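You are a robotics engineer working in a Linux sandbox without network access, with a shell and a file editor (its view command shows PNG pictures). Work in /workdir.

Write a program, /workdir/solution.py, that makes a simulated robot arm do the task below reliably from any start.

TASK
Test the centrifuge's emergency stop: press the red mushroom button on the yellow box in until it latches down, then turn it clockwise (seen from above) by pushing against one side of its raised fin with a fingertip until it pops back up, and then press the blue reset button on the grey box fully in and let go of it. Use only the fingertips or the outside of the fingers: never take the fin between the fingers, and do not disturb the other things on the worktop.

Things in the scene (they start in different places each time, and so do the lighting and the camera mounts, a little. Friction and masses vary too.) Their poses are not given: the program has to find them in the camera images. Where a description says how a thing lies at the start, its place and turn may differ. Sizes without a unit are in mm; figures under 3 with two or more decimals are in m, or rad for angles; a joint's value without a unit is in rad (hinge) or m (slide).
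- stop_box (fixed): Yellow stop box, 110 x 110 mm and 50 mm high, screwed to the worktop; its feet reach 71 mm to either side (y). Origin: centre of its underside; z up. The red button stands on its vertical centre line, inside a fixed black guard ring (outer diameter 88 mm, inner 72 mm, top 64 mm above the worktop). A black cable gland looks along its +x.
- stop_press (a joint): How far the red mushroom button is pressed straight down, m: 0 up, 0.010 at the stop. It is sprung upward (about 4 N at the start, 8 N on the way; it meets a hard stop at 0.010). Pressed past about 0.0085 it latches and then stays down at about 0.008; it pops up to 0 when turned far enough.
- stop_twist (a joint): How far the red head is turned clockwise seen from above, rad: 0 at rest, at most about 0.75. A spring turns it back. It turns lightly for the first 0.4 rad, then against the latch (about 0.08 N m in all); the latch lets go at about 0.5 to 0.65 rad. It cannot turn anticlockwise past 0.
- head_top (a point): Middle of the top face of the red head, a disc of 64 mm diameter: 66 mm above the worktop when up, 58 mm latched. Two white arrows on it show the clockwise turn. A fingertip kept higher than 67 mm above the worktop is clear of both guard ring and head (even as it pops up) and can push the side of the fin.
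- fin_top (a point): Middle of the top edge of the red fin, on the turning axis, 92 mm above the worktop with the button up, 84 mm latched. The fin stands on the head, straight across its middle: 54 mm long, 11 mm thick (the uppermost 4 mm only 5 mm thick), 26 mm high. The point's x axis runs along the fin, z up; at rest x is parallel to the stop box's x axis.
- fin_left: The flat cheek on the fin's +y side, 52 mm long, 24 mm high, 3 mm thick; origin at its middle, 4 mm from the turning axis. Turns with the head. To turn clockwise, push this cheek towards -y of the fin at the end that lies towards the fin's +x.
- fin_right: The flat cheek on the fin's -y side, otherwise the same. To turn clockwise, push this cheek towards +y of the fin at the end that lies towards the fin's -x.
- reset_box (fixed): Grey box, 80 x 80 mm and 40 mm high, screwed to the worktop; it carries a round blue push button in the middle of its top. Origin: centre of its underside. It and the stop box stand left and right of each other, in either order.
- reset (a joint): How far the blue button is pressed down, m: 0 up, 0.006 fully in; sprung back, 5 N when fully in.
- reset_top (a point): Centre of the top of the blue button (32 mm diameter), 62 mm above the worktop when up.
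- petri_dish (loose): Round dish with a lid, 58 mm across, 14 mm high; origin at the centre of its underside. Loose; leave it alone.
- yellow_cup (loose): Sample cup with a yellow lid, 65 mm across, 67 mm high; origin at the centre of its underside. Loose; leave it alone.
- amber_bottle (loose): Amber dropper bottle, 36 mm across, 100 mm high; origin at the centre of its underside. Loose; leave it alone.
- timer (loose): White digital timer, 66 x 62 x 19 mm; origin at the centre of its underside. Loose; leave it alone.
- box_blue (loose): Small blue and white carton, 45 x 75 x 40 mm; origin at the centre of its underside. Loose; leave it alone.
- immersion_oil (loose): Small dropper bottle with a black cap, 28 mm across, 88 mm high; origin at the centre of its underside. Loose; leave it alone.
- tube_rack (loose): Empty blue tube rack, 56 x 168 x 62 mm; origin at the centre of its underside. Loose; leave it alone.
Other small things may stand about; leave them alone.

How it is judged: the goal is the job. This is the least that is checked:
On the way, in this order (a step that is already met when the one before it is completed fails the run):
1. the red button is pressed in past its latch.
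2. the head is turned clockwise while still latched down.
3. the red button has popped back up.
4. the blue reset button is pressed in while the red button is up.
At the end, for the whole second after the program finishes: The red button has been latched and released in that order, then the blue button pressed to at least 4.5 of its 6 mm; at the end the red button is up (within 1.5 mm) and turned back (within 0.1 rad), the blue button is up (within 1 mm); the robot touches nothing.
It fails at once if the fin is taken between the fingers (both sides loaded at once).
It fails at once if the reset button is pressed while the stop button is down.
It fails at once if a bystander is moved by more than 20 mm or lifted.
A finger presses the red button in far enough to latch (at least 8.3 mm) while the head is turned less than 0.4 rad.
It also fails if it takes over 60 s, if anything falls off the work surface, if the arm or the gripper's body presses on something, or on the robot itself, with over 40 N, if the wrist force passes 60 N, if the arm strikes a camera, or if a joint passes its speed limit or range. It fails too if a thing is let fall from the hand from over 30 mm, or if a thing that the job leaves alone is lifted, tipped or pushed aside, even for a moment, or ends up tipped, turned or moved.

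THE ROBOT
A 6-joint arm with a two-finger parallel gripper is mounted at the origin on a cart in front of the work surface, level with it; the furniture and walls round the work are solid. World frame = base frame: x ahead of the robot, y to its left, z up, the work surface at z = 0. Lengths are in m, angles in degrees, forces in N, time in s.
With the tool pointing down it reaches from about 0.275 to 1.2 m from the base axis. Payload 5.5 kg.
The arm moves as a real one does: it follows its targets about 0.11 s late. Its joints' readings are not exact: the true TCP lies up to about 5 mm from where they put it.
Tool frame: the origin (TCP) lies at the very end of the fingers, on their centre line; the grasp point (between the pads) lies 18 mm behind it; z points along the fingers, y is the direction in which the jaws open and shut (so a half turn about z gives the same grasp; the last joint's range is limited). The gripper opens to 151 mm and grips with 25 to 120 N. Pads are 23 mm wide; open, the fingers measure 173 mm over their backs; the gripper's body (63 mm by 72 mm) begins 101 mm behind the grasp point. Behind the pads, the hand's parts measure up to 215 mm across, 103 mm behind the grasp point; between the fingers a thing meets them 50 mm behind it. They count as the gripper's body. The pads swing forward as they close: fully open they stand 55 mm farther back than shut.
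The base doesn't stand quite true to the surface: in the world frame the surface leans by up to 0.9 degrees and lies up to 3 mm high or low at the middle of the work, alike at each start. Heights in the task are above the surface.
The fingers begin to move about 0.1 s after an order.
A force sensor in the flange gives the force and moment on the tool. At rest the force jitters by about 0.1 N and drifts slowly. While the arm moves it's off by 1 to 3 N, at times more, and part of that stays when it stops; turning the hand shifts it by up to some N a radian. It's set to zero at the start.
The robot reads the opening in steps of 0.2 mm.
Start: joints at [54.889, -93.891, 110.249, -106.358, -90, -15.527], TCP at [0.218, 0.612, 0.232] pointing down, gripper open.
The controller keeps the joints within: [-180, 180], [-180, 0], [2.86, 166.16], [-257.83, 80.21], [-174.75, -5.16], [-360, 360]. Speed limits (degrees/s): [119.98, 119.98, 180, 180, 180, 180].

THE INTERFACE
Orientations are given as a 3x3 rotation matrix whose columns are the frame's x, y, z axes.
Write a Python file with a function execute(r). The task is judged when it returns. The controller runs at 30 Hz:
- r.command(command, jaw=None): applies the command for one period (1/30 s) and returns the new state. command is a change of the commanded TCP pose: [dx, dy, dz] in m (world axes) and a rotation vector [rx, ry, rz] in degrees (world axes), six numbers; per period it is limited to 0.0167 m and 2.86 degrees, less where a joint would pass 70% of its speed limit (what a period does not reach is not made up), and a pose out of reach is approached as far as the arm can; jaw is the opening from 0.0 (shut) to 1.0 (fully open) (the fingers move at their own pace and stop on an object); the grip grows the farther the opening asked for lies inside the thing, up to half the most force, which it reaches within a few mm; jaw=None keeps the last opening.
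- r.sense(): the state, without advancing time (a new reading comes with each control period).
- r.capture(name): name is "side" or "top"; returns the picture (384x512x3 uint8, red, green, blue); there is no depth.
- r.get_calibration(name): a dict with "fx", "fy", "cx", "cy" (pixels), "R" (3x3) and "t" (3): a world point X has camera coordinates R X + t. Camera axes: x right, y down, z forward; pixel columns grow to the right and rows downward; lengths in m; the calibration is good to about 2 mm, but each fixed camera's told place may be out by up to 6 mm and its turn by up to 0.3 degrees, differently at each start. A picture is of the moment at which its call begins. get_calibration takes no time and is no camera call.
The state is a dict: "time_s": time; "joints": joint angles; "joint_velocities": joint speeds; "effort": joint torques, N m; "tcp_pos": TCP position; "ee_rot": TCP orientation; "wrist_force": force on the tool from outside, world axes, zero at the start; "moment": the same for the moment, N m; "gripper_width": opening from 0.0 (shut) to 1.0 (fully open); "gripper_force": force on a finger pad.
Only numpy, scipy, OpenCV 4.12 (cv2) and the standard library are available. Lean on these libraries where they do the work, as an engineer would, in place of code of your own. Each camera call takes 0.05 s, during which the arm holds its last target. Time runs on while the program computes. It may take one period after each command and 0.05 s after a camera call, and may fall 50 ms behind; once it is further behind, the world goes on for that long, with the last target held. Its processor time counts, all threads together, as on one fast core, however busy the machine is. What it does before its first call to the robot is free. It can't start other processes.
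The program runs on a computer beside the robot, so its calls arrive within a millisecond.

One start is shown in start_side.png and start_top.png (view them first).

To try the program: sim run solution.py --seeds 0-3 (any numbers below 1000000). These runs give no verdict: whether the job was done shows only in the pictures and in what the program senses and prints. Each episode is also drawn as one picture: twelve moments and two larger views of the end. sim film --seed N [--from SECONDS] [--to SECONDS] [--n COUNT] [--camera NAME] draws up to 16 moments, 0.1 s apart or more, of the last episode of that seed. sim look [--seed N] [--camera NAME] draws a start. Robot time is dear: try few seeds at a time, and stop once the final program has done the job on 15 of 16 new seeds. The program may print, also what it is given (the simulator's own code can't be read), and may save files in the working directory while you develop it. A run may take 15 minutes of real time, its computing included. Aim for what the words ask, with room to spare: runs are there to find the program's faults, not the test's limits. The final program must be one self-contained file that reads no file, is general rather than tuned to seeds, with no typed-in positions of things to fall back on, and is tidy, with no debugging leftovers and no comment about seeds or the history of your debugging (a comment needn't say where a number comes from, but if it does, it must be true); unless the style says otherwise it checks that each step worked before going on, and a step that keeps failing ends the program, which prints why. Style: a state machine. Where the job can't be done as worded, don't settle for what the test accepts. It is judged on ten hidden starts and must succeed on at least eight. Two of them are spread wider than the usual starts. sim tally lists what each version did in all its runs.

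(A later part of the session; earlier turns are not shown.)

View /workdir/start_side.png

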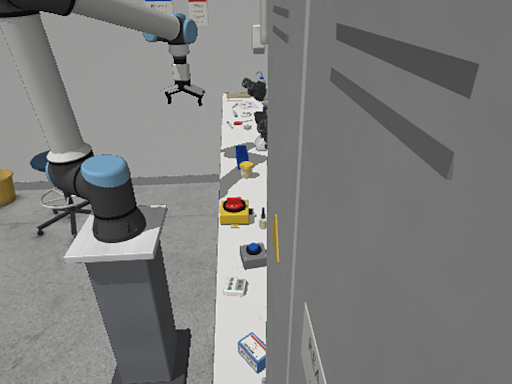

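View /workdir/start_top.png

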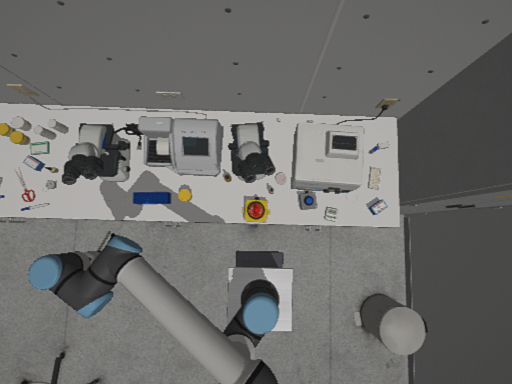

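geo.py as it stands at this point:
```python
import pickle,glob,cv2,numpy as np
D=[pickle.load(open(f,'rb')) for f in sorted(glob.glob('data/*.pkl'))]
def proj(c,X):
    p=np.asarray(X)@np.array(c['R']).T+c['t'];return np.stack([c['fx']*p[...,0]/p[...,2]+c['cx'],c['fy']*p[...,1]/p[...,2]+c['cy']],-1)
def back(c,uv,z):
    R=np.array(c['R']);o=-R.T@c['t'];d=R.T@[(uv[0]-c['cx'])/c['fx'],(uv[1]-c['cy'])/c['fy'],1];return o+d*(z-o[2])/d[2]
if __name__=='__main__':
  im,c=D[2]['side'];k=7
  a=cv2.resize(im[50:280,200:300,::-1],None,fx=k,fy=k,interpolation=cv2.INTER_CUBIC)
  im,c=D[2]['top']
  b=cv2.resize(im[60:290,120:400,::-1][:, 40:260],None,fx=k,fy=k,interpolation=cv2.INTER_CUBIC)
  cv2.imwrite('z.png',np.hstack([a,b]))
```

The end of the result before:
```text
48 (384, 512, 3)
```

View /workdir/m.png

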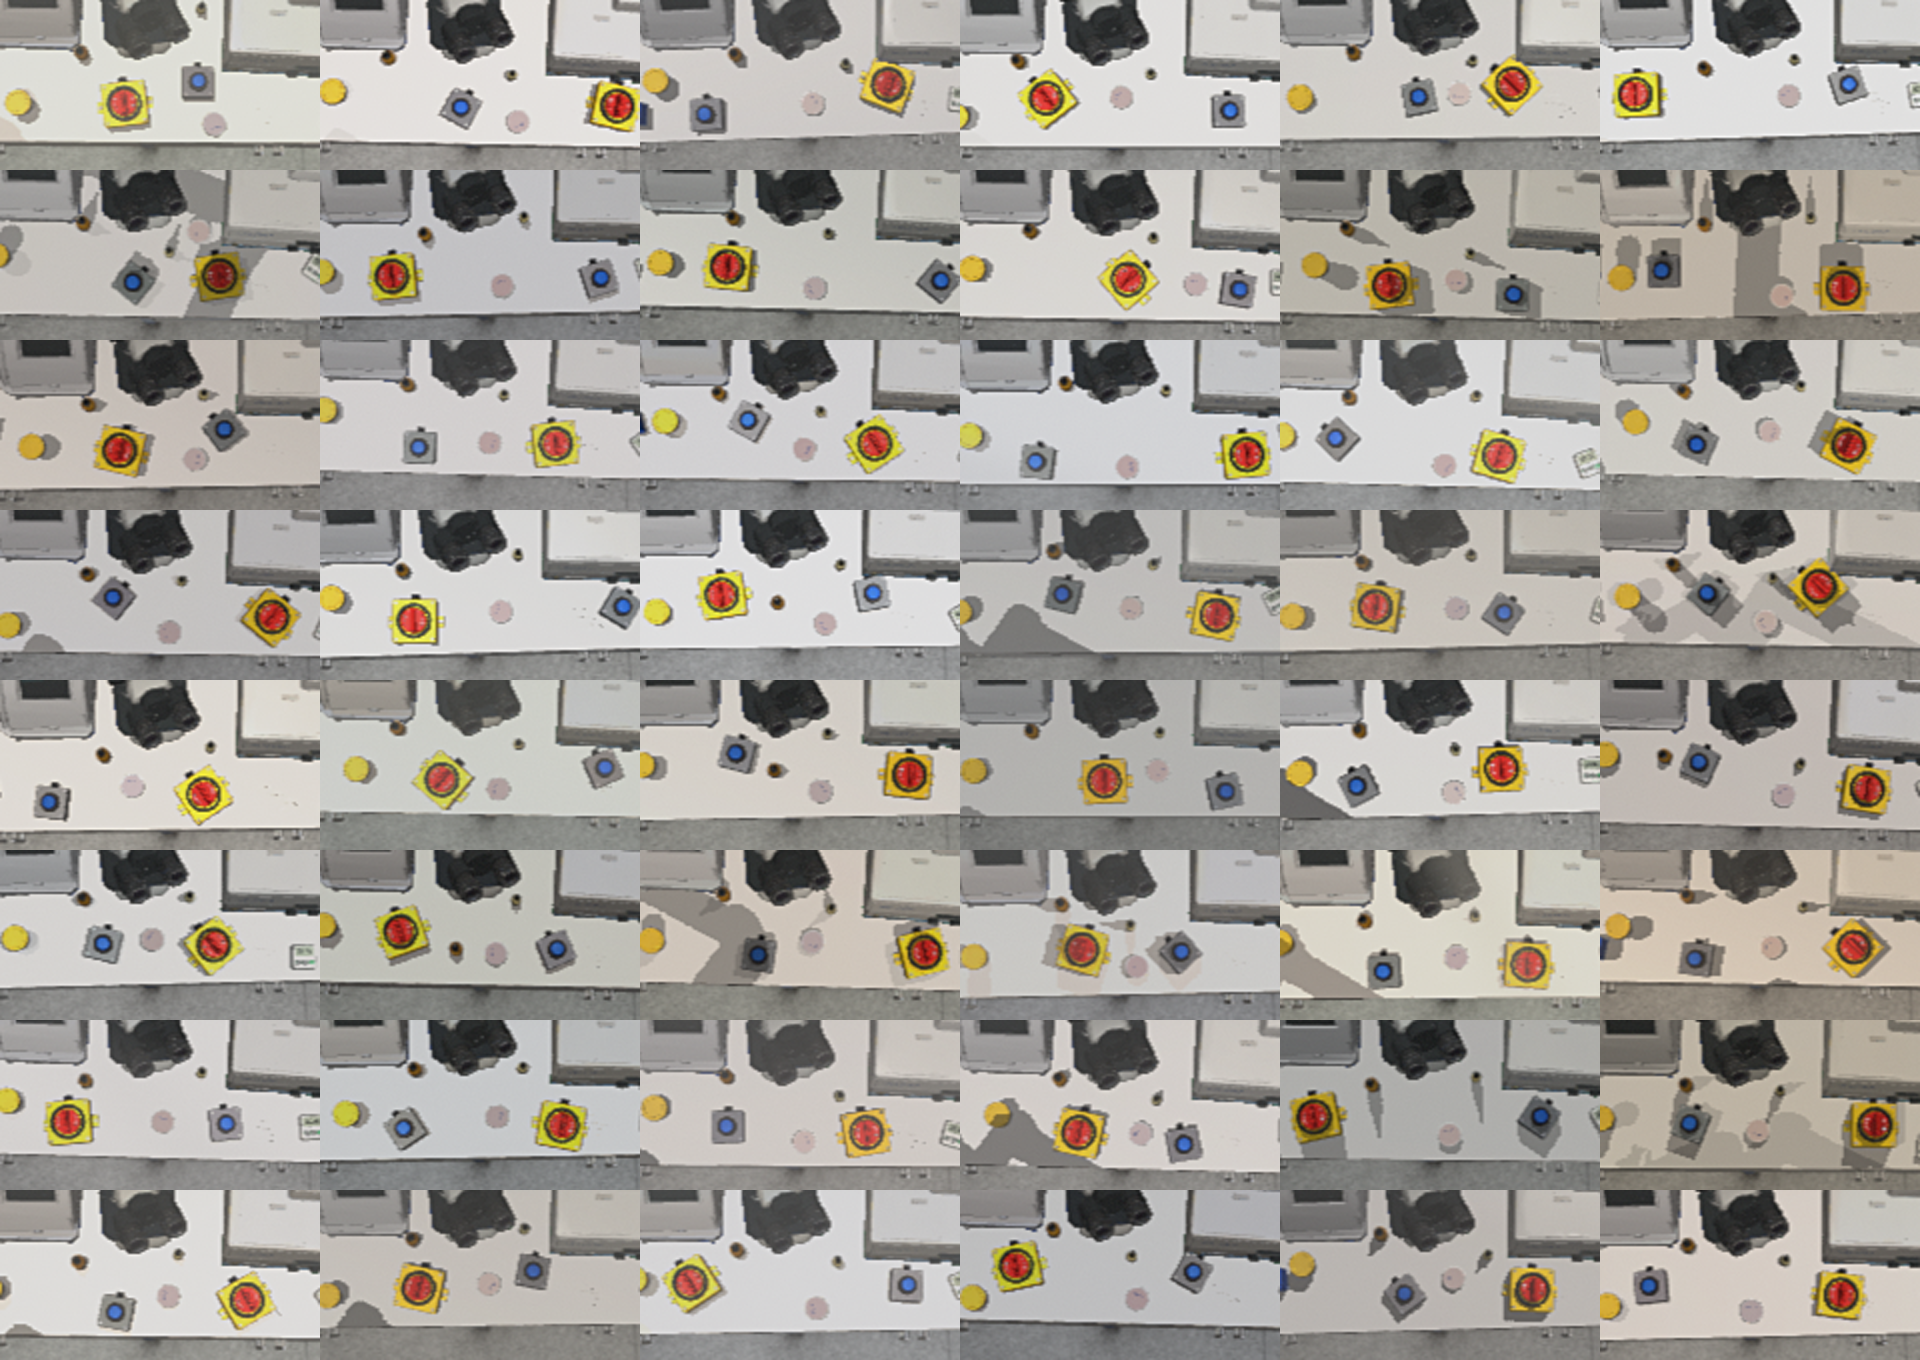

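```bash
cd /workdir; cat > vision.py <<'E'
import cv2
import numpy as np
from scipy.optimize import minimize
from scipy.spatial.transform import Rotation

MM = 1e-3
UP = np.array([0.0, 0.0, 1.0])

# The things, from the task's description. Heights are above the worktop.
BOX_HALF, BOX_TOP, FEET_REACH = 55 * MM, 50 * MM, 71 * MM
HEAD_RADIUS, HEAD_TOP = 32 * MM, 66 * MM
RESET_RADIUS, RESET_TOP = 16 * MM, 62 * MM


class StepFailed(Exception):
    """A step's check did not pass; the message says why."""


def heading(yaw):
    """Rotation matrix of a turn about the vertical."""
    return Rotation.from_euler("z", yaw).as_matrix()


class View:
    """One calibrated picture, with soft colour maps that ignore brightness."""

    def __init__(self, rgb, calibration):
        self.R, self.t = np.array(calibration["R"]), np.array(calibration["t"])
        self.focal = np.array([calibration["fx"], calibration["fy"]])
        self.centre = np.array([calibration["cx"], calibration["cy"]])
        red, green, blue = cv2.split(rgb.astype(np.float32))
        self.value = np.maximum(np.maximum(red, green), blue)
        scale = self.value + 20
        self.red = np.clip(((red - 1.5 * green) / scale - 0.05) / 0.2, 0, 1)
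        self.blue = np.clip(((blue - red) / scale - 0.2) / 0.2, 0, 1)
        self.yellow = np.clip(((np.minimum(red, green) - blue) / scale - 0.15) / 0.3, 0, 1)

    def project(self, points):
        local = points @ self.R.T + self.t
        return local[..., :2] / local[..., 2:] * self.focal + self.centre

    def locate(self, pixel, height):
        """The world point seen at a pixel, given its height."""
        eye = -self.R.T @ self.t
        ray = self.R.T @ np.append((pixel - self.centre) / self.focal, 1)
        return eye + ray * (height - eye[2]) / ray[2]

    def mean(self, image, points):
        """Mean of an image over where the world points appear."""
        pixels = self.project(points).astype(np.float32).reshape(1, -1, 2)
        return float(cv2.remap(image, pixels, None, cv2.INTER_LINEAR).mean())

    def discs(self, colour, radius, height):
        """Centres of the blobs that could be a level disc of this radius and height."""
        count, labels, stats, centroids = cv2.connectedComponentsWithStats(
            cv2.morphologyEx((colour > 0.5).astype(np.uint8), cv2.MORPH_CLOSE, np.ones((3, 3))))
        for i in range(1, count):
            centre = self.locate(centroids[i], height)
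            radius_px = radius * self.focal[0] / (self.R @ centre + self.t)[2]
            width, tall, area = stats[i, 2:]
            if 0.5 < area / (np.pi * radius_px ** 2) < 1.6 and max(width, tall) < 3 * radius_px:
                yield centre


def circle(radius):
    angles = np.linspace(0, 2 * np.pi, 36, endpoint=False)
    return radius * np.stack([np.cos(angles), np.sin(angles), 0 * angles], axis=1)


def patch(xs, ys, z):
    return np.array([[x, y, z] for x in xs for y in ys])


def find_stop(view):
    """Centre of the red head and the yaw of the fin (within a quarter turn of straight ahead)."""
    def yellow_around(head):
        return view.mean(view.yellow, head + circle(51 * MM) + (BOX_TOP - HEAD_TOP) * UP)

    head = max(view.discs(view.red, HEAD_RADIUS, HEAD_TOP), key=yellow_around, default=None)
    if head is None or yellow_around(head) < 0.4:
        raise StepFailed("no red button on a yellow box in the picture")
    base = head * [1, 1, 0]

    def sample(image, points, yaw):
        return view.mean(image, base + points @ heading(yaw).T)

    # The square's outline gives the yaw up to quarter turns.
    along = np.r_[-50:-24:3, 26:51:3] * MM
    inside, outside = (
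        np.vstack([patch([BOX_HALF + gap], along, BOX_TOP) @ heading(k * np.pi / 2).T for k in range(4)])
        for gap in (-4 * MM, 4 * MM))
    yaws = np.radians(np.arange(-90, 0, 0.5))
    yaw = max(yaws, key=lambda a: sample(view.yellow, inside, a) - sample(view.yellow, outside, a))

    # The yellow feet lie across the fin; the dark gland lies along it.
    feet = patch(np.r_[-9:10:3] * MM, np.outer([-1, 1], FEET_REACH - np.r_[3, 6] * MM).ravel(), 4 * MM)
    gland = patch(BOX_HALF + np.r_[5, 8, 11] * MM, np.r_[-6:7:3] * MM, BOX_TOP / 2)
    dark = 1 - view.value / 255

    def evidence(a):
        return sample(view.yellow, feet, a) + max(sample(dark, gland, a), sample(dark, gland, a + np.pi))

    global EV; EV=(evidence(yaw),evidence(yaw+np.pi/2),yellow_around(head))
    return head, max((yaw, yaw + np.pi / 2), key=evidence)


def find_reset(view, stop):
    """Centre of the blue button: a blue disc in a dark collar on a grey box, near the stop."""
    def grey_around(button):
        rim = button + circle(30 * MM) - 20 * MM * UP
        return 1 - view.mean(view.blue, rim) - view.mean(view.yellow, rim)

    def collar(button):
        return view.mean(view.value, button) - view.mean(view.value, button + circle(20 * MM))

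    found = [b for b in view.discs(view.blue, RESET_RADIUS, RESET_TOP)
             if grey_around(b) > 0.85 and collar(b) > 20]
    global FD; FD=[(b[:2].round(2).tolist(),round(grey_around(b),2),round(collar(b))) for b in view.discs(view.blue, RESET_RADIUS, RESET_TOP)]
    if not found:
        raise StepFailed("no blue button on a grey box in the picture")
    return min(found, key=lambda b: np.linalg.norm(b - stop))
E
cat > tv.py <<'E'
import vision as V,glob,cv2,numpy as np,time
from geo import D
L=[d['top'] for d in D]+[(cv2.imread(f)[...,::-1],D[3]['top'][1]) for f in sorted(glob.glob('looks/*'))]
T=[]
for i,(im,c) in enumerate(L):
    t=time.time();v=V.View(im,c);h,y=V.find_stop(v);b=V.find_reset(v,h)
    print(i if i<8 else i+92,h[:2].round(3),round(np.degrees(y),1),np.round(V.EV,2),b[:2].round(3),V.FD,round(time.time()-t,2))
    g=np.stack(np.meshgrid(np.arange(90,-90,-1),np.arange(90,-90,-1),indexing='ij'),-1)*1e-3
    P=np.dstack([g,np.full(g.shape[:2],.05)])@V.heading(y).T+h*[1,1,0]
    p=cv2.remap(np.ascontiguousarray(im),v.project(P).astype('f4'),None,cv2.INTER_CUBIC)[...,::-1].copy()
    cv2.rectangle(p,(35,35),(145,145),(255,0,0));T.append(p)
cv2.imwrite('m.png',np.vstack([np.hstack(T[i:i+8]) for i in range(0,56,8)]))
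E
python3 tv.py
```

View /workdir/m.png

```text
0 [ 0.48  -0.191] 0.5 [0.59 1.27 0.99] [0.476 0.196] [([0.63, 1.1], 0.91, -68), ([0.5, -0.54], 0.99, -69), ([0.48, 0.2], 1.0, 121)] 0.03
1 [ 0.535 -0.105] 52.0 [0.59 1.16 0.88] [0.448 0.198] [([0.45, 0.2], 1.0, 115)] 0.02
2 [0.49  0.247] -1.0 [1.28 0.52 0.99] [ 0.52  -0.105] [([0.63, 1.09], 0.92, -52), ([0.52, -0.11], 1.0, 108), ([0.47, -0.54], 0.99, -67)] 0.02
3 [ 0.46  -0.262] -14.5 [1.15 0.27 0.99] [0.474 0.276] [([0.47, 0.28], 1.0, 103)] 0.02
4 [0.437 0.157] -4.5 [1.18 0.22 0.98] [ 0.464 -0.124] [([0.75, -0.56], 1.0, -11), ([0.5, -0.47], 0.94, -8), ([0.46, -0.12], 1.0, 145)] 0.02
5 [0.455 0.186] 21.0 [0.26 1.2  0.99] [ 0.454 -0.17 ] [([0.76, -0.57], 1.0, -8), ([0.48, -0.52], 0.98, 8), ([0.45, -0.17], 1.0, 134)] 0.02
6 [ 0.474 -0.069] 40.5 [0.3  1.16 0.99] [0.509 0.271] [([0.51, 0.27], 1.0, 104)] 0.02
7 [0.442 0.127] 6.5 [0.37 1.34 1.  ] [ 0.473 -0.189] [([0.77, -0.56], 1.0, -14), ([0.47, -0.19], 1.0, 121), ([0.47, -0.53], 0.99, -69)] 0.02
100 [0.453 0.127] 6.0 [0.24 1.07 0.99] [ 0.507 -0.058] [([0.51, -0.06], 1.0, 100)] 0.02
101 [ 0.441 -0.304] -14.0 [1.14 0.38 0.97] [0.442 0.085] [([0.44, 0.08], 1.0, 141), ([0.4, -0.53], 0.97, -27)] 0.02
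102 [ 0.496 -0.182] -21.5 [1.05 0.48 0.99] [0.428 0.274] [([0.45, -0.59], 0.97, -18), ([0.43, 0.27], 1.0, 103)] 0.02
103 [0.467 0.222] 37.5 [0.37 1.15 0.99] [ 0.429 -0.235] [([0.43, -0.24], 1.0, 139)] 0.02
104 [ 0.497 -0.144] 42.0 [0.4  1.23 0.99] [0.468 0.091] [([0.47, 0.09], 1.0, 122), ([0.44, -0.53], 0.96, -43)] 0.02
105 [0.478 0.349] 3.0 [0.42 1.25 0.99] [ 0.496 -0.184] [([0.77, -0.57], 1.0, -11), ([0.5, -0.18], 1.0, 145)] 0.02
106 [ 0.444 -0.112] 8.0 [0.55 1.3  0.99] [0.43  0.106] [([0.45, -0.51], 0.99, -52), ([0.43, 0.11], 1.0, 107)] 0.02
107 [0.448 0.257] 4.0 [0.36 1.23 0.98] [ 0.436 -0.262] [([0.75, -0.57], 1.0, -8), ([0.47, -0.49], 0.99, -44), ([0.44, -0.26], 1.0, 114)] 0.02
108 [0.47 0.22] -7.0 [1.31 0.56 0.99] [ 0.428 -0.311] [([0.43, -0.53], 0.94, -19), ([0.43, -0.31], 1.0, 120)] 0.01
109 [0.436 0.018] -50.0 [1.25 0.2  1.  ] [ 0.408 -0.257] [([0.72, -0.58], 1.0, -20), ([0.41, -0.5], 0.97, -80), ([0.41, -0.26], 1.0, 116)] 0.02
110 [0.424 0.166] 6.5 [0.53 1.29 0.98] [ 0.396 -0.144] [([0.39, -0.49], 0.95, -19), ([0.4, -0.14], 1.0, 103)] 0.02
111 [ 0.412 -0.169] -1.0 [1.46 0.41 1.  ] [0.461 0.282] [([0.75, -0.59], 1.0, -36), ([0.46, 0.28], 1.0, 94), ([0.43, -0.6], 0.97, -28)] 0.02
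112 [0.435 0.139] -14.0 [1.26 0.5  0.98] [ 0.484 -0.122] [([0.59, 1.07], 0.92, -44), ([0.48, -0.12], 1.0, 103), ([0.48, -0.51], 0.99, -64)] 0.02
113 [ 0.447 -0.151] 5.0 [0.23 1.09 0.97] [0.443 0.19 ] [([0.44, 0.19], 1.0, 120)] 0.02
114 [ 0.448 -0.149] 32.0 [0.23 1.31 0.99] [0.511 0.167] [([0.74, -0.58], 1.0, -13), ([0.51, 0.17], 1.0, 128), ([0.44, -0.49], 0.98, -57)] 0.01
115 [ 0.42  -0.277] 4.5 [0.27 1.33 0.99] [0.409 0.247] [([0.74, -0.58], 1.0, -11), ([0.47, -0.51], 0.98, -47), ([0.41, 0.25], 1.0, 119)] 0.02
116 [ 0.418 -0.11 ] -17.0 [1.09 0.24 0.99] [0.468 0.298] [([0.72, -0.56], 1.0, -9), ([0.47, 0.3], 1.0, 125)] 0.02
117 [ 0.443 -0.184] -27.5 [1.23 0.53 0.99] [0.45  0.195] [([0.74, -0.58], 1.0, -20), ([0.45, 0.19], 1.0, 117), ([0.41, -0.52], 0.97, -32)] 0.02
118 [ 0.439 -0.241] -41.0 [1.15 0.47 0.98] [0.492 0.154] [([0.73, -0.56], 1.0, -13), ([0.49, 0.15], 1.0, 114), ([0.47, -0.51], 0.99, -64)] 0.01
119 [0.436 0.203] 0.5 [0.21 1.16 0.99] [ 0.464 -0.318] [([0.76, -0.54], 1.0, -16), ([0.47, -0.57], 0.97, -53), ([0.46, -0.32], 1.0, 133)] 0.01
120 [0.5   0.233] 8.0 [0.3  1.28 0.99] [ 0.5   -0.145] [([0.5, -0.14], 1.0, 131)] 0.02
121 [ 0.442 -0.204] -11.5 [1.09 0.32 0.97] [0.501 0.182] [([0.5, 0.18], 1.0, 95)] 0.02
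122 [0.469 0.199] -8.5 [1.14 0.42 0.98] [ 0.452 -0.121] [([0.45, -0.12], 1.0, 97)] 0.01
123 [ 0.517 -0.108] 41.5 [0.56 1.11 0.97] [0.503 0.169] [([0.5, 0.17], 1.0, 116), ([0.44, -0.48], 0.96, -27)] 0.02
124 [ 0.423 -0.071] 33.0 [0.2  1.27 1.  ] [0.408 0.312] [([0.41, 0.31], 1.0, 106)] 0.02
125 [0.461 0.133] -41.0 [1.22 0.27 0.98] [ 0.486 -0.274] [([0.49, -0.27], 1.0, 107)] 0.01
126 [ 0.469 -0.235] -6.5 [1.26 0.38 0.99] [0.529 0.197] [([0.62, 1.14], 0.92, -55), ([0.53, 0.2], 1.0, 106), ([0.47, -0.52], 0.97, -44)] 0.02
127 [0.458 0.077] 2.0 [0.35 1.26 0.98] [ 0.428 -0.225] [([0.43, -0.23], 1.0, 88)] 0.02
128 [ 0.486 -0.117] 2.5 [0.44 1.22 0.99] [0.447 0.245] [([0.78, -0.56], 1.0, -20), ([0.45, 0.24], 1.0, 122), ([0.42, -0.47], 0.98, -49)] 0.02
129 [ 0.435 -0.229] -10.5 [1.24 0.46 0.99] [0.506 0.189] [([0.51, 0.19], 1.0, 104), ([0.44, -0.54], 0.98, -23)] 0.02
130 [ 0.47  -0.098] 37.5 [0.44 1.26 0.99] [0.478 0.179] [([0.78, -0.54], 1.0, -12), ([0.48, 0.18], 1.0, 131)] 0.02
131 [0.51  0.237] 18.5 [0.39 1.27 0.98] [ 0.46  -0.154] [([0.75, -0.57], 1.0, -13), ([0.46, -0.15], 1.0, 107), ([0.3, 0.64], 0.81, 46)] 0.02
132 [ 0.449 -0.273] 12.5 [0.38 1.38 0.99] [0.448 0.141] [([0.74, -0.55], 1.0, -30), ([0.67, 1.12], 0.91, -42), ([0.45, 0.14], 1.0, 71)] 0.02
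133 [0.462 0.131] -16.5 [1.03 0.41 0.97] [ 0.454 -0.114] [([0.45, -0.11], 1.0, 112)] 0.02
134 [ 0.42  -0.182] -5.5 [1.15 0.32 0.97] [0.408 0.179] [([0.74, -0.59], 1.0, -27), ([0.41, 0.18], 1.0, 127)] 0.02
135 [ 0.464 -0.195] 45.0 [0.5  1.25 0.98] [0.44  0.199] [([0.44, 0.2], 1.0, 90)] 0.02
136 [0.458 0.267] 4.0 [0.23 1.22 0.98] [ 0.448 -0.128] [([0.45, -0.13], 1.0, 120)] 0.02
137 [ 0.443 -0.167] -11.0 [1.22 0.35 0.99] [0.441 0.228] [([0.77, -0.57], 1.0, -12), ([0.47, -0.49], 0.97, -35), ([0.44, 0.23], 1.0, 125)] 0.02
138 [ 0.425 -0.128] 8.5 [0.29 1.04 0.94] [0.447 0.22 ] [([0.45, 0.22], 1.0, 101)] 0.02
139 [0.429 0.142] -13.0 [1.26 0.37 0.98] [ 0.397 -0.12 ] [([0.71, -0.58], 1.0, -21), ([0.4, -0.12], 1.0, 124)] 0.02
140 [0.471 0.351] 11.5 [0.53 1.37 0.99] [ 0.465 -0.213] [([0.46, -0.21], 1.0, 92), ([0.41, -0.48], 0.98, -28)] 0.02
141 [ 0.445 -0.249] -2.5 [1.39 0.53 0.99] [0.454 0.213] [([0.45, 0.21], 1.0, 95)] 0.02
142 [ 0.432 -0.178] 29.0 [0.17 1.16 0.99] [0.406 0.149] [([0.41, 0.15], 1.0, 118), ([-0.04, 0.9], 0.72, 24)] 0.02
143 [0.466 0.192] -13.0 [1.18 0.33 0.96] [ 0.506 -0.095] [([0.51, -0.09], 1.0, 93)] 0.02
144 [0.482 0.312] 33.0 [0.39 1.1  0.99] [0.228 0.668] [([0.47, -0.23], 1.0, 113), ([0.23, 0.67], 0.86, 53)] 0.02
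145 [0.523 0.297] 11.5 [0.43 1.29 0.99] [ 0.503 -0.145] [([0.5, -0.15], 1.0, 118)] 0.02
146 [ 0.459 -0.194] -2.0 [1.07 0.57 0.96] [0.451 0.126] [([0.45, 0.13], 1.0, 83), ([0.23, 0.62], 0.81, 41)] 0.02
147 [ 0.445 -0.165] -7.5 [1.25 0.42 0.99] [0.473 0.313] [([0.47, 0.31], 1.0, 110), ([0.42, -0.5], 0.99, -72), ([-0.02, 0.78], 0.78, 47)] 0.02
```

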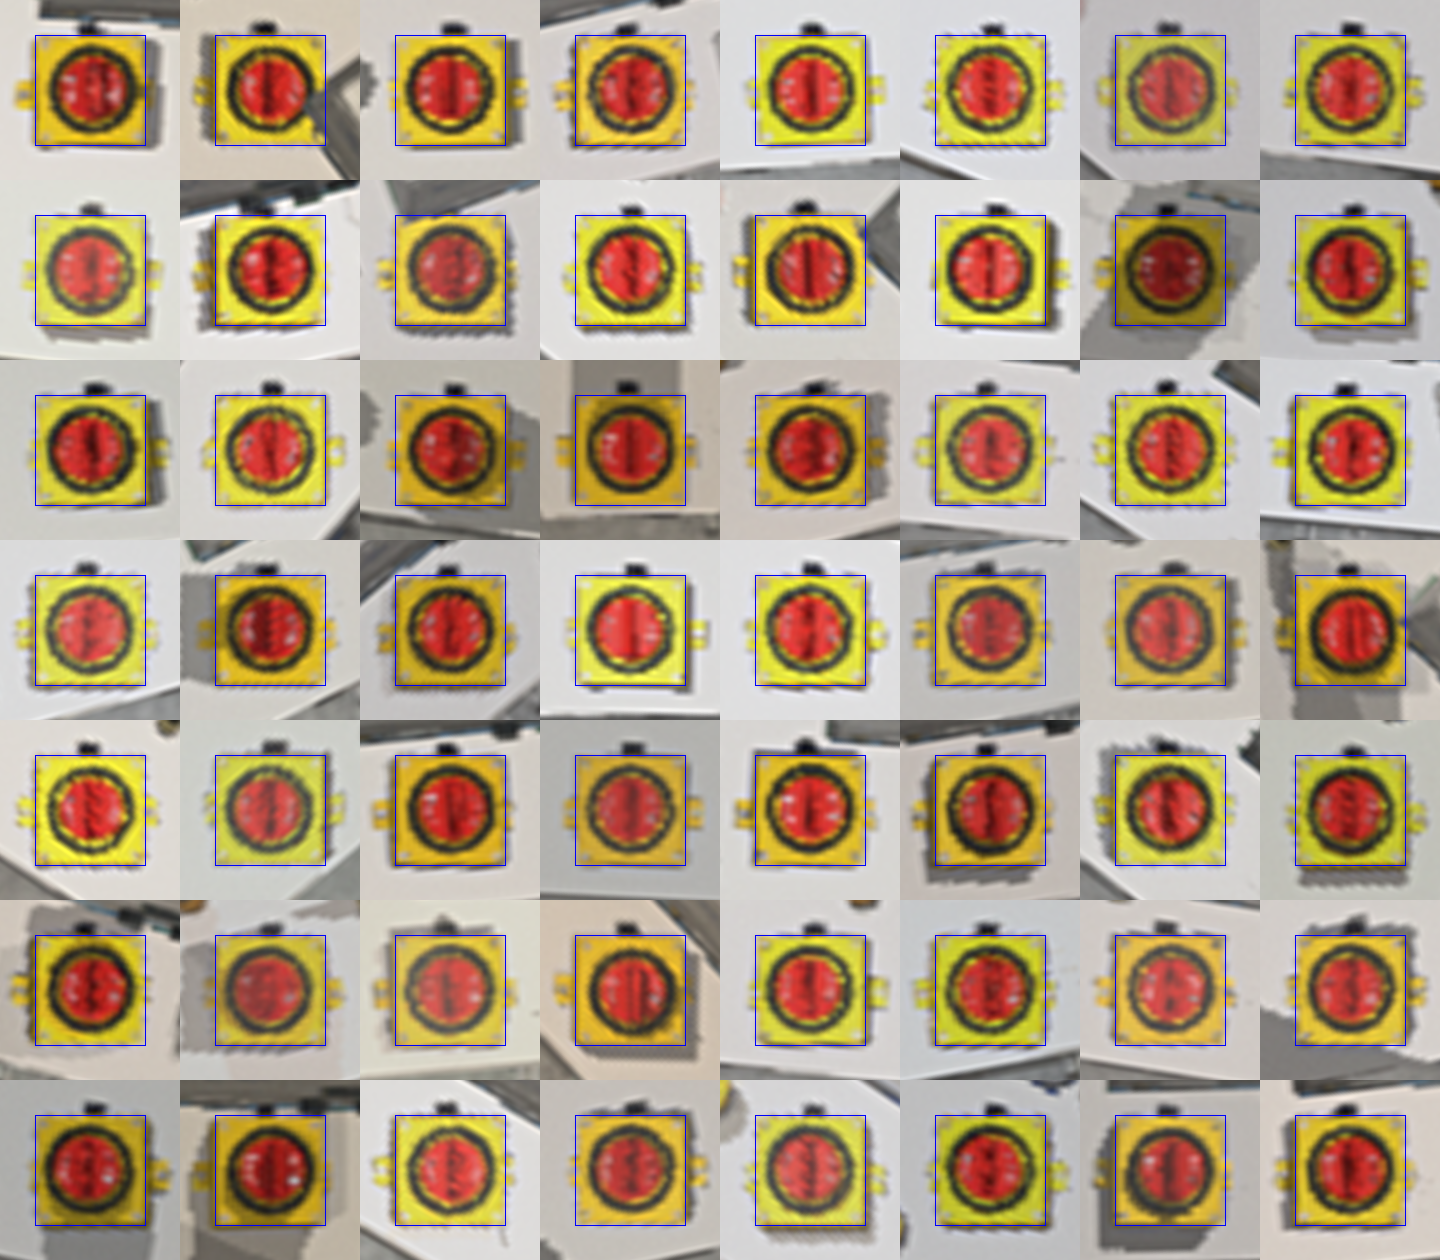

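```bash
cd /workdir; mkdir -p logs; cat > exp_body.py <<'E'

import pickle
def execute(r):
    log=[];pics=[]
    v=View(r.capture('top'),r.get_calibration('top'));head,yaw=find_stop(v)
    s=r.sense();P=s['tcp_pos'].copy();Rc=s['ee_rot'].copy();tag=''
    def step(p,R):
        nonlocal s,P,Rc
        s=r.command(np.r_[p-P,Rotation.from_matrix(R@Rc.T).as_rotvec(degrees=True)],jaw=0.0);P=p.copy();Rc=R
        log.append((tag,s['time_s'],P,s['tcp_pos'],s['wrist_force'],s['moment'],s['gripper_width'],s['gripper_force']))
    def move(p,R=None,v=.2):
        R=Rc if R is None else R
        p0,R0=P,Rc;w=Rotation.from_matrix(R@R0.T).as_rotvec()
        n=int(30*max(np.linalg.norm(p-p0)/v,np.linalg.norm(w)/.8,.25)*1.5)
        for i in range(1,n+1):
            u=i/n;u=u*u*(3-2*u);step(p0+u*(p-p0),Rotation.from_rotvec(u*w).as_matrix()@R0)
    def wait(n):
        for _ in range(n):step(P,Rc)
    def probe(name,d,dist,F=7,v=.01):
        nonlocal tag
        wait(8);f0=np.mean([l[4] for l in log[-4:]],0);tag=name
        for i in range(int(dist/v*30)):
            step(P+d*v/30,Rc)
            if -(s['wrist_force']-f0)@d>F:break
        wait(8);tag=''
        print(name,((s['tcp_pos']-c)@H*1e3).round(2),(s['wrist_force']-f0).round(1),((P-s['tcp_pos'])*1e3).round(2))
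        move(P-d*.004)
    D=np.diag([1.,-1,-1]);H=heading(yaw);c=head*[1,1,0]
    move(np.array([.38,.1,.2]),D,.3);move(np.array([.40,-.42,.2]),D,.3);wait(8);pics.append((r.capture('side'),s))
    move(P,heading(np.pi/2)@D);wait(8);pics.append((r.capture('side'),s));print(s['tcp_pos']-P,s['gripper_width'],s['gripper_force'])
    L=lambda x,y,z:c+H@np.array([x,y,z])*1e-3
    move(L(0,35,130),H@D,.3)
    for name,x,y in(('+y',0,35),('-x',-55,0),('-y',0,-35),('+x',55,0)):
        move(L(x,y,105));move(L(x,y,78),v=.06);d=-H@np.array([x,y,0.]);probe(name,d/np.linalg.norm(d),.035)
        pics.append((r.capture('side'),s))
        move(np.r_[P[:2],.105])
    move(L(0,0,105));probe('press',-UP,.035,15);move(L(0,0,98));probe('top',-UP,.035,4);move(L(0,0,130))
    pickle.dump((log,pics,r.get_calibration('side'),c,H),open('/workdir/logs/exp.pkl','wb'))
E
cat vision.py exp_body.py > exp.py; sim run exp.py --seeds 4
cat > pl.py <<'E'
import pickle,numpy as np,cv2
log,pics,cal,c,H=pickle.load(open('logs/exp.pkl','rb'))
from geo import proj
T=[]
for im,s in pics:
    u,v=proj(cal,s['tcp_pos']).astype(int);print(s['tcp_pos'],(np.array(cal['R'])@s['tcp_pos']+cal['t'])[2]/cal['fx'])
    T.append(cv2.resize(cv2.copyMakeBorder(im,100,0,0,0,0)[v-30:v+125,u-30:u+30,::-1],None,fx=5.5,fy=5.5,interpolation=cv2.INTER_CUBIC))
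cv2.imwrite('m.png',np.hstack(T))
for name in('+y','press','top'):
    print(name);L=[l for l in log if l[0]==name]
    for l in L[:-30:5]+L[-30:]:print(round(l[1],2),((l[2]-c)@H*1e3).round(1),((l[3]-c)@H*1e3).round(1),(l[4]@H).round(1),(l[5]@H).round(2))
E
python3 pl.py
```

View /workdir/m.png

```text
seed 4: ran (38.35 s)
  peaks (forces smoothed over 0.04 s; joint_speed as a share of its limit): {'wrist_N': 27.22, 'joint_speed': 0.46}
  printed:
    [ 1.66651210e-07 -1.66044623e-06  4.95406571e-06] -0.0 0.0
    +y [-1.000e-02  9.490e+00  7.806e+01] [ 0.6 10.4 -0.1] [-0.06 -0.82 -0.06]
    -x [-2.921e+01  1.000e-02  7.753e+01] [-9.7  0.7  3.7] [ 0.87 -0.08  0.47]
    -y [ 3.000e-02 -1.843e+01  7.804e+01] [-1.9 -9.8  1.4] [ 0.02  0.76 -0.04]
    +x [ 4.550e+01 -2.000e-02  7.865e+01] [ 9.5 -1.  -3.5] [-1.16  0.11 -0.65]
    press [1.200e+00 1.000e-02 7.835e+01] [-8.1 -0.9 26.1] [-1.2   0.09 -1.35]
    top [ 0.31  0.   80.36] [-2.4  0.1  7.4] [-0.31  0.02 -0.36]
seed 4 drawn, picture: /workdir/pics/film_9_4.png
1 run
[ 0.39999404 -0.42000313  0.19998349] 0.0025478320181420685
[ 0.40000017 -0.42000166  0.20000495] 0.002547805865200624
[0.43842425 0.16913443 0.0780107 ] 0.004136875662940879
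[0.40605241 0.15966044 0.07797614] 0.004106443539797274
[0.43583936 0.13628414 0.07800182] 0.0040580463515850216
[0.48509381 0.15339255 0.07813173] 0.004110649947493047
+y
13.28 [ 0.  34.7 78. ] [-0. 35. 78.] [-0.1  5.7  0.7] [ 0.15  0.01 -0.06]
13.45 [ 0. 33. 78.] [ 0. 34. 78.] [0.2 5.7 0.4] [ 0.16  0.01 -0.06]
13.62 [ 0.  31.3 78. ] [-0.  32.4 78. ] [-0.1  5.8  0.1] [ 0.16 -0.01 -0.06]
13.78 [ 0.  29.7 78. ] [ 0.  30.7 78. ] [-0.1  5.7  0.1] [ 0.15 -0.01 -0.05]
13.95 [ 0. 28. 78.] [-0. 29. 78.] [0.1 5.7 0. ] [ 0.16 -0.   -0.06]
14.12 [ 0.  26.3 78. ] [ 0.  27.4 78. ] [0.3 5.8 0. ] [ 0.15  0.   -0.05]
14.28 [ 0.  24.7 78. ] [ 0.  25.7 78. ] [-0.   5.6 -0.2] [ 0.15  0.   -0.05]
14.45 [ 0. 23. 78.] [ 0. 24. 78.] [0.2 5.4 0.2] [ 0.16 -0.01 -0.06]
14.62 [ 0.  21.3 78. ] [ 0.  22.4 78. ] [0.1 5.7 0.5] [ 0.15  0.01 -0.05]
14.78 [ 0.  19.7 78. ] [-0.  20.7 78. ] [ 0.1  5.3 -0.1] [ 0.15 -0.   -0.06]
14.95 [ 0. 18. 78.] [ 0. 19. 78.] [ 0.   5.5 -0. ] [ 0.14 -0.01 -0.05]
15.12 [ 0.  16.3 78. ] [-0.  17.4 78. ] [ 0.1  5.6 -0.1] [ 0.13 -0.01 -0.05]
15.18 [ 0.  15.7 78. ] [-0.  16.7 78. ] [-0.1  5.3 -0.3] [ 0.15 -0.   -0.03]
15.22 [ 0.  15.3 78. ] [ 0.  16.4 78. ] [-0.   5.7 -0.2] [ 0.15  0.   -0.06]
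15.25 [ 0. 15. 78.] [ 0. 16. 78.] [ 0.2  5.5 -0.1] [ 0.16 -0.01 -0.05]
15.28 [ 0.  14.7 78. ] [-0.  15.7 78. ] [ 0.3  5.4 -0. ] [ 0.15 -0.01 -0.05]
15.32 [ 0.  14.3 78. ] [-0.  15.4 78. ] [ 0.4  5.7 -0.2] [ 0.16 -0.   -0.06]
15.35 [ 0. 14. 78.] [ 0. 15. 78.] [ 0.2  5.2 -0.1] [ 0.15 -0.   -0.05]
15.38 [ 0.  13.7 78. ] [ 0.  14.7 78. ] [0.3 5.8 0.3] [ 0.17  0.02 -0.06]
15.42 [ 0.  13.3 78. ] [ 0.  14.4 78. ] [0.  5.6 0.5] [ 0.14  0.01 -0.05]
15.45 [ 0. 13. 78.] [-0. 14. 78.] [-0.1  5.8  0.6] [ 0.16  0.01 -0.05]
15.48 [ 0.  12.7 78. ] [ 0.  13.7 78. ] [-0.3  5.6  0.1] [ 0.15  0.   -0.07]
15.52 [ 0.  12.3 78. ] [-0.  13.4 78. ] [-0.1  5.4 -0.1] [ 0.15  0.01 -0.06]
15.55 [ 0. 12. 78.] [ 0. 13. 78.] [0.1 5.4 0. ] [ 0.14 -0.   -0.05]
15.58 [ 0.  11.7 78. ] [ 0.  12.7 78. ] [0.  5.6 0.1] [ 0.15  0.01 -0.05]
15.62 [ 0.  11.3 78. ] [-0.  12.4 78. ] [-0.   5.6  0.1] [ 0.16 -0.   -0.06]
15.65 [ 0. 11. 78.] [ 0. 12. 78.] [0.1 6.3 0.2] [ 0.38  0.   -0.05]
15.68 [ 0.  10.7 78. ] [ 0.  11.7 78. ] [0.  7.  0.4] [ 0.75  0.01 -0.04]
15.72 [ 0.  10.3 78. ] [ 0.  11.5 78. ] [-0.1  7.9  0.3] [ 1.12  0.02 -0.03]
15.75 [ 0. 10. 78.] [ 0.  11.2 78. ] [-0.3  9.2  0.3] [ 1.49  0.01 -0.03]
15.78 [ 0.   9.7 78. ] [ 0.  10.9 78. ] [-0.1  9.9  0.4] [ 1.86  0.01 -0.02]
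15.82 [ 0.   9.3 78. ] [-0.  10.7 78. ] [-0.4 11.1  0.2] [ 2.28  0.03 -0.01]
15.85 [ 0.  9. 78.] [ 0.  10.4 78. ] [-0.2 11.9  0.6] [ 2.7   0.01 -0.02]
15.88 [ 0.   8.7 78. ] [ 0.  10.2 78. ] [-0.1 12.6  0.6] [ 3.11  0.02 -0.  ]
15.92 [ 0.   8.7 78. ] [ 0.   9.9 78.1] [ 0.1 14.   0.1] [ 3.51  0.03 -0.  ]
15.95 [ 0.   8.7 78. ] [ 0.   9.7 78.1] [-0.1 14.7  0.1] [3.84 0.04 0.  ]
15.98 [ 0.   8.7 78. ] [ 0.   9.6 78.1] [-0.2 15.4  0.1] [4.04 0.04 0.01]
16.02 [ 0.   8.7 78. ] [ 0.   9.5 78.1] [-0.1 15.6  0.1] [4.16 0.04 0.01]
16.05 [ 0.   8.7 78. ] [-0.   9.5 78.1] [-0.2 15.9 -0. ] [4.21 0.03 0.01]
16.08 [ 0.   8.7 78. ] [ 0.   9.5 78.1] [-0.1 16.   0.3] [4.22 0.03 0.01]
16.12 [ 0.   8.7 78. ] [-0.   9.5 78.1] [ 0.  16.   0.1] [4.24 0.02 0.  ]
16.15 [ 0.   8.7 78. ] [-0.   9.5 78.1] [-0.2 16.   0.3] [4.26 0.03 0.02]
press
30.22 [  0.    0.  104.7] [  0.   0. 105.] [ 0.2  5.6 -0.1] [ 0.13  0.01 -0.05]
30.38 [  0.   0. 103.] [  0.   0. 104.] [ 0.2  5.9 -0.5] [ 0.16 -0.   -0.06]
30.55 [  0.    0.  101.3] [  0.    0.  102.4] [-0.2  5.6 -0. ] [ 0.16  0.01 -0.05]
30.72 [ 0.   0.  99.7] [  0.   -0.  100.7] [0.1 5.6 0.1] [ 0.15 -0.   -0.05]
30.88 [ 0.  0. 98.] [ 0.  0. 99.] [0.1 5.4 0.1] [ 0.14 -0.   -0.05]
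31.05 [ 0.   0.  96.3] [ 0.  -0.  97.4] [ 0.1  5.3 -0.1] [ 0.14  0.01 -0.04]
31.22 [ 0.   0.  94.7] [ 0.   0.  95.7] [0.3 5.3 0.3] [ 0.14  0.01 -0.05]
31.38 [ 0.  0. 93.] [ 0. -0. 94.] [-0.4  5.2  0.1] [ 0.13  0.01 -0.05]
31.55 [ 0.   0.  91.3] [ 0.   0.  92.4] [-0.1  5.   0.2] [ 0.14  0.   -0.05]
31.72 [ 0.   0.  89.7] [ 0.  -0.  90.7] [-0.2  5.4  0.5] [ 0.13  0.   -0.05]
31.88 [ 0.  0. 88.] [ 0.  0. 89.] [-0.   5.2  0. ] [ 0.15  0.   -0.06]
32.05 [ 0.   0.  86.3] [ 0.2  0.  87.6] [-1.1  5.   4.6] [ 0.06  0.42 -0.05]
32.22 [ 0.   0.  84.7] [ 0.4  0.  86.1] [-2.6  5.1  8.2] [ 0.06  0.96 -0.05]
32.28 [ 0.  0. 84.] [ 0.4  0.  85.5] [-2.7  5.   8.5] [ 0.04  1.02 -0.07]
32.32 [ 0.   0.  83.7] [ 0.4  0.  85.2] [-2.6  5.3  8.8] [ 0.04  1.07 -0.07]
32.35 [ 0.   0.  83.3] [ 0.4  0.  84.8] [-2.6  5.3  9.2] [ 0.05  1.1  -0.07]
32.38 [ 0.  0. 83.] [ 0.4  0.  84.5] [-2.7  5.2  8.1] [ 0.05  0.98 -0.06]
32.42 [ 0.   0.  82.7] [ 0.4  0.  84.1] [-2.3  5.3  7.3] [ 0.09  0.86 -0.06]
32.45 [ 0.   0.  82.3] [ 0.4  0.  83.8] [-2.5  5.7  7.8] [ 0.12  0.9  -0.06]
32.48 [ 0.  0. 82.] [ 0.4  0.  83.4] [-2.1  5.4  6.7] [ 0.1   0.77 -0.06]
32.52 [ 0.   0.  81.7] [ 0.4  0.  83.1] [-2.1  5.4  6.2] [ 0.1   0.71 -0.05]
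32.55 [ 0.   0.  81.3] [ 0.4  0.  82.7] [-1.9  5.2  6.2] [ 0.11  0.64 -0.06]
32.58 [ 0.  0. 81.] [ 0.4  0.  82.4] [-1.4  5.4  5.9] [ 0.1   0.58 -0.06]
32.62 [ 0.   0.  80.7] [ 0.3  0.  82. ] [-1.5  5.3  5.7] [ 0.12  0.53 -0.05]
32.65 [ 0.   0.  80.3] [ 0.3  0.  81.7] [-1.4  5.6  5. ] [ 0.13  0.45 -0.06]
32.68 [ 0.  0. 80.] [ 0.3  0.  81.3] [-0.7  5.4  3.7] [ 0.14  0.32 -0.06]
32.72 [ 0.   0.  79.7] [ 0.3  0.  81. ] [-1.   5.3  6.4] [ 0.    0.46 -0.06]
32.75 [ 0.   0.  79.3] [ 0.3  0.  80.7] [-1.4  5.1  7.7] [-0.02  0.65 -0.06]
32.78 [ 0.  0. 79.] [ 0.4 -0.  80.4] [-1.9  4.9  7.8] [-0.02  0.71 -0.06]
32.82 [ 0.   0.  78.7] [ 0.4  0.  80.1] [-2.2  5.1  7.7] [-0.03  0.75 -0.07]
32.85 [ 0.   0.  78.3] [ 0.4 -0.  79.8] [-2.3  5.1  7.8] [-0.02  0.77 -0.07]
32.88 [ 0.  0. 78.] [ 0.4  0.  79.4] [-2.2  4.9  7.9] [-0.02  0.77 -0.07]
32.92 [ 0.   0.  77.7] [ 0.4 -0.  79.1] [-2.3  4.5  7.9] [-0.04  0.79 -0.06]
32.95 [ 0.   0.  77.3] [ 0.4  0.  78.8] [-2.3  4.5  7.9] [-0.04  0.8  -0.06]
32.98 [ 0.  0. 77.] [ 0.5 -0.  78.5] [-3.9  4.5 15.7] [-0.19  1.34 -0.06]
33.02 [ 0.  0. 77.] [ 0.7 -0.  78.4] [-5.2  4.2 20.2] [-0.29  2.06 -0.06]
33.05 [ 0.  0. 77.] [ 0.9 -0.  78.4] [-6.5  4.  24. ] [-0.35  2.67 -0.06]
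33.08 [ 0.  0. 77.] [ 1.1 -0.  78.3] [-7.5  4.  25.5] [-0.4   3.03 -0.07]
33.12 [ 0.  0. 77.] [ 1.1  0.  78.3] [-8.   3.9 26. ] [-0.4   3.2  -0.08]
33.15 [ 0.  0. 77.] [ 1.2  0.  78.3] [-8.1  4.1 26.2] [-0.41  3.28 -0.07]
33.18 [ 0.  0. 77.] [ 1.2  0.  78.3] [-8.1  4.1 26.1] [-0.41  3.3  -0.07]
33.22 [ 0.  0. 77.] [ 1.2  0.  78.3] [-8.2  4.1 26. ] [-0.42  3.31 -0.08]
33.25 [ 0.  0. 77.] [ 1.2  0.  78.3] [-8.   4.  26.2] [-0.42  3.33 -0.07]
top
34.28 [ 0.   0.  97.7] [ 0.  0. 98.] [ 0.1  5.4 -0. ] [ 0.15  0.01 -0.05]
34.45 [ 0.  0. 96.] [ 0.  0. 97.] [-0.1  5.1 -0.7] [ 0.15  0.   -0.06]
34.62 [ 0.   0.  94.3] [ 0.   0.  95.4] [0.2 5.6 0.5] [ 0.14 -0.   -0.05]
34.78 [ 0.   0.  92.7] [-0.   0.  93.7] [-0.   5.8 -0.2] [ 0.14  0.01 -0.05]
34.95 [ 0.  0. 91.] [ 0.  0. 92.] [0.1 5.4 0.1] [ 0.14 -0.01 -0.06]
35.12 [ 0.   0.  89.3] [ 0.   0.  90.4] [0.1 5.5 0.2] [ 0.15 -0.01 -0.05]
35.28 [ 0.   0.  87.7] [ 0.  -0.  88.7] [0.1 5.2 0.3] [ 0.12 -0.   -0.05]
35.35 [ 0.  0. 87.] [-0.  0. 88.] [-0.   5.2 -0.3] [ 0.12  0.   -0.05]
35.38 [ 0.   0.  86.7] [-0.   0.  87.7] [-0.1  5.2  0.2] [ 0.12 -0.   -0.04]
35.42 [ 0.   0.  86.3] [ 0.   0.  87.4] [-0.2  5.4 -0. ] [ 0.14 -0.   -0.05]
35.45 [ 0.  0. 86.] [ 0.  0. 87.] [-0.2  5.3  0.3] [ 0.14  0.   -0.05]
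35.48 [ 0.   0.  85.7] [-0.   0.  86.7] [-0.3  5.5  0.2] [ 0.15  0.   -0.05]
35.52 [ 0.   0.  85.3] [-0.   0.  86.4] [-0.2  5.3  0.1] [ 0.14  0.01 -0.05]
35.55 [ 0.  0. 85.] [ 0.  0. 86.] [-0.3  5.4  0.3] [ 0.14  0.01 -0.04]
35.58 [ 0.   0.  84.7] [-0.   0.  85.7] [-0.1  5.6  0.2] [ 0.14  0.01 -0.05]
35.62 [ 0.   0.  84.3] [ 0.   0.  85.4] [0.1 5.5 0.1] [ 0.13  0.   -0.04]
35.65 [ 0.  0. 84.] [ 0.  0. 85.] [-0.1  5.3  0.2] [ 0.12  0.01 -0.06]
35.68 [ 0.   0.  83.7] [-0.   0.  84.7] [ 0.4  5.7 -0.1] [ 0.14  0.01 -0.05]
35.72 [ 0.   0.  83.3] [ 0.   0.  84.4] [0.1 5.5 0.1] [ 0.15 -0.   -0.04]
35.75 [ 0.  0. 83.] [ 0.  0. 84.] [0.  5.6 0.3] [ 0.16 -0.   -0.07]
35.78 [ 0.   0.  82.7] [ 0.   0.  83.7] [0.1 5.6 0.2] [ 0.17  0.01 -0.06]
35.82 [ 0.   0.  82.3] [-0.   0.  83.4] [0.2 5.5 0.2] [ 0.14  0.   -0.06]
35.85 [ 0.  0. 82.] [ 0.  0. 83.] [0.  5.2 0.3] [ 0.14  0.   -0.05]
35.88 [ 0.   0.  81.7] [ 0.  -0.  82.7] [-0.   5.2  0.4] [ 0.15  0.02 -0.05]
35.92 [ 0.   0.  81.3] [ 0.   0.  82.4] [0.1 5.4 0. ] [ 0.14  0.   -0.05]
35.95 [ 0.  0. 81.] [ 0. -0. 82.] [0.1 5.1 0.3] [ 0.15  0.01 -0.06]
35.98 [ 0.   0.  80.7] [ 0.  -0.  81.7] [0.1 5.2 0.3] [ 0.15 -0.01 -0.06]
36.02 [ 0.   0.  80.3] [ 0.   0.  81.4] [0.1 5.  0.8] [ 0.12  0.02 -0.05]
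36.05 [ 0.  0. 80.] [ 0.1 -0.  81.1] [-0.8  5.3  4.6] [ 0.05  0.34 -0.04]
36.08 [ 0.  0. 80.] [ 0.2 -0.  80.9] [-1.6  5.2  7. ] [ 0.02  0.7  -0.06]
36.12 [ 0.  0. 80.] [ 0.3  0.  80.7] [-2.1  5.4  6.9] [ 0.01  0.85 -0.06]
36.15 [ 0.  0. 80.] [ 0.3  0.  80.5] [-2.   5.3  7.1] [ 0.01  0.88 -0.07]
36.18 [ 0.  0. 80.] [ 0.3  0.  80.4] [-2.2  5.3  7.2] [ 0.    0.88 -0.07]
36.22 [ 0.  0. 80.] [ 0.3  0.  80.4] [-2.2  5.1  7.1] [ 0.    0.91 -0.06]
36.25 [ 0.  0. 80.] [ 0.3  0.  80.4] [-2.   5.   7.1] [ 0.    0.92 -0.06]
36.28 [ 0.  0. 80.] [ 0.3  0.  80.4] [-2.1  5.3  7.2] [-0.01  0.93 -0.07]
36.32 [ 0.  0. 80.] [ 0.3  0.  80.4] [-2.3  5.2  7.2] [-0.01  0.94 -0.06]
```

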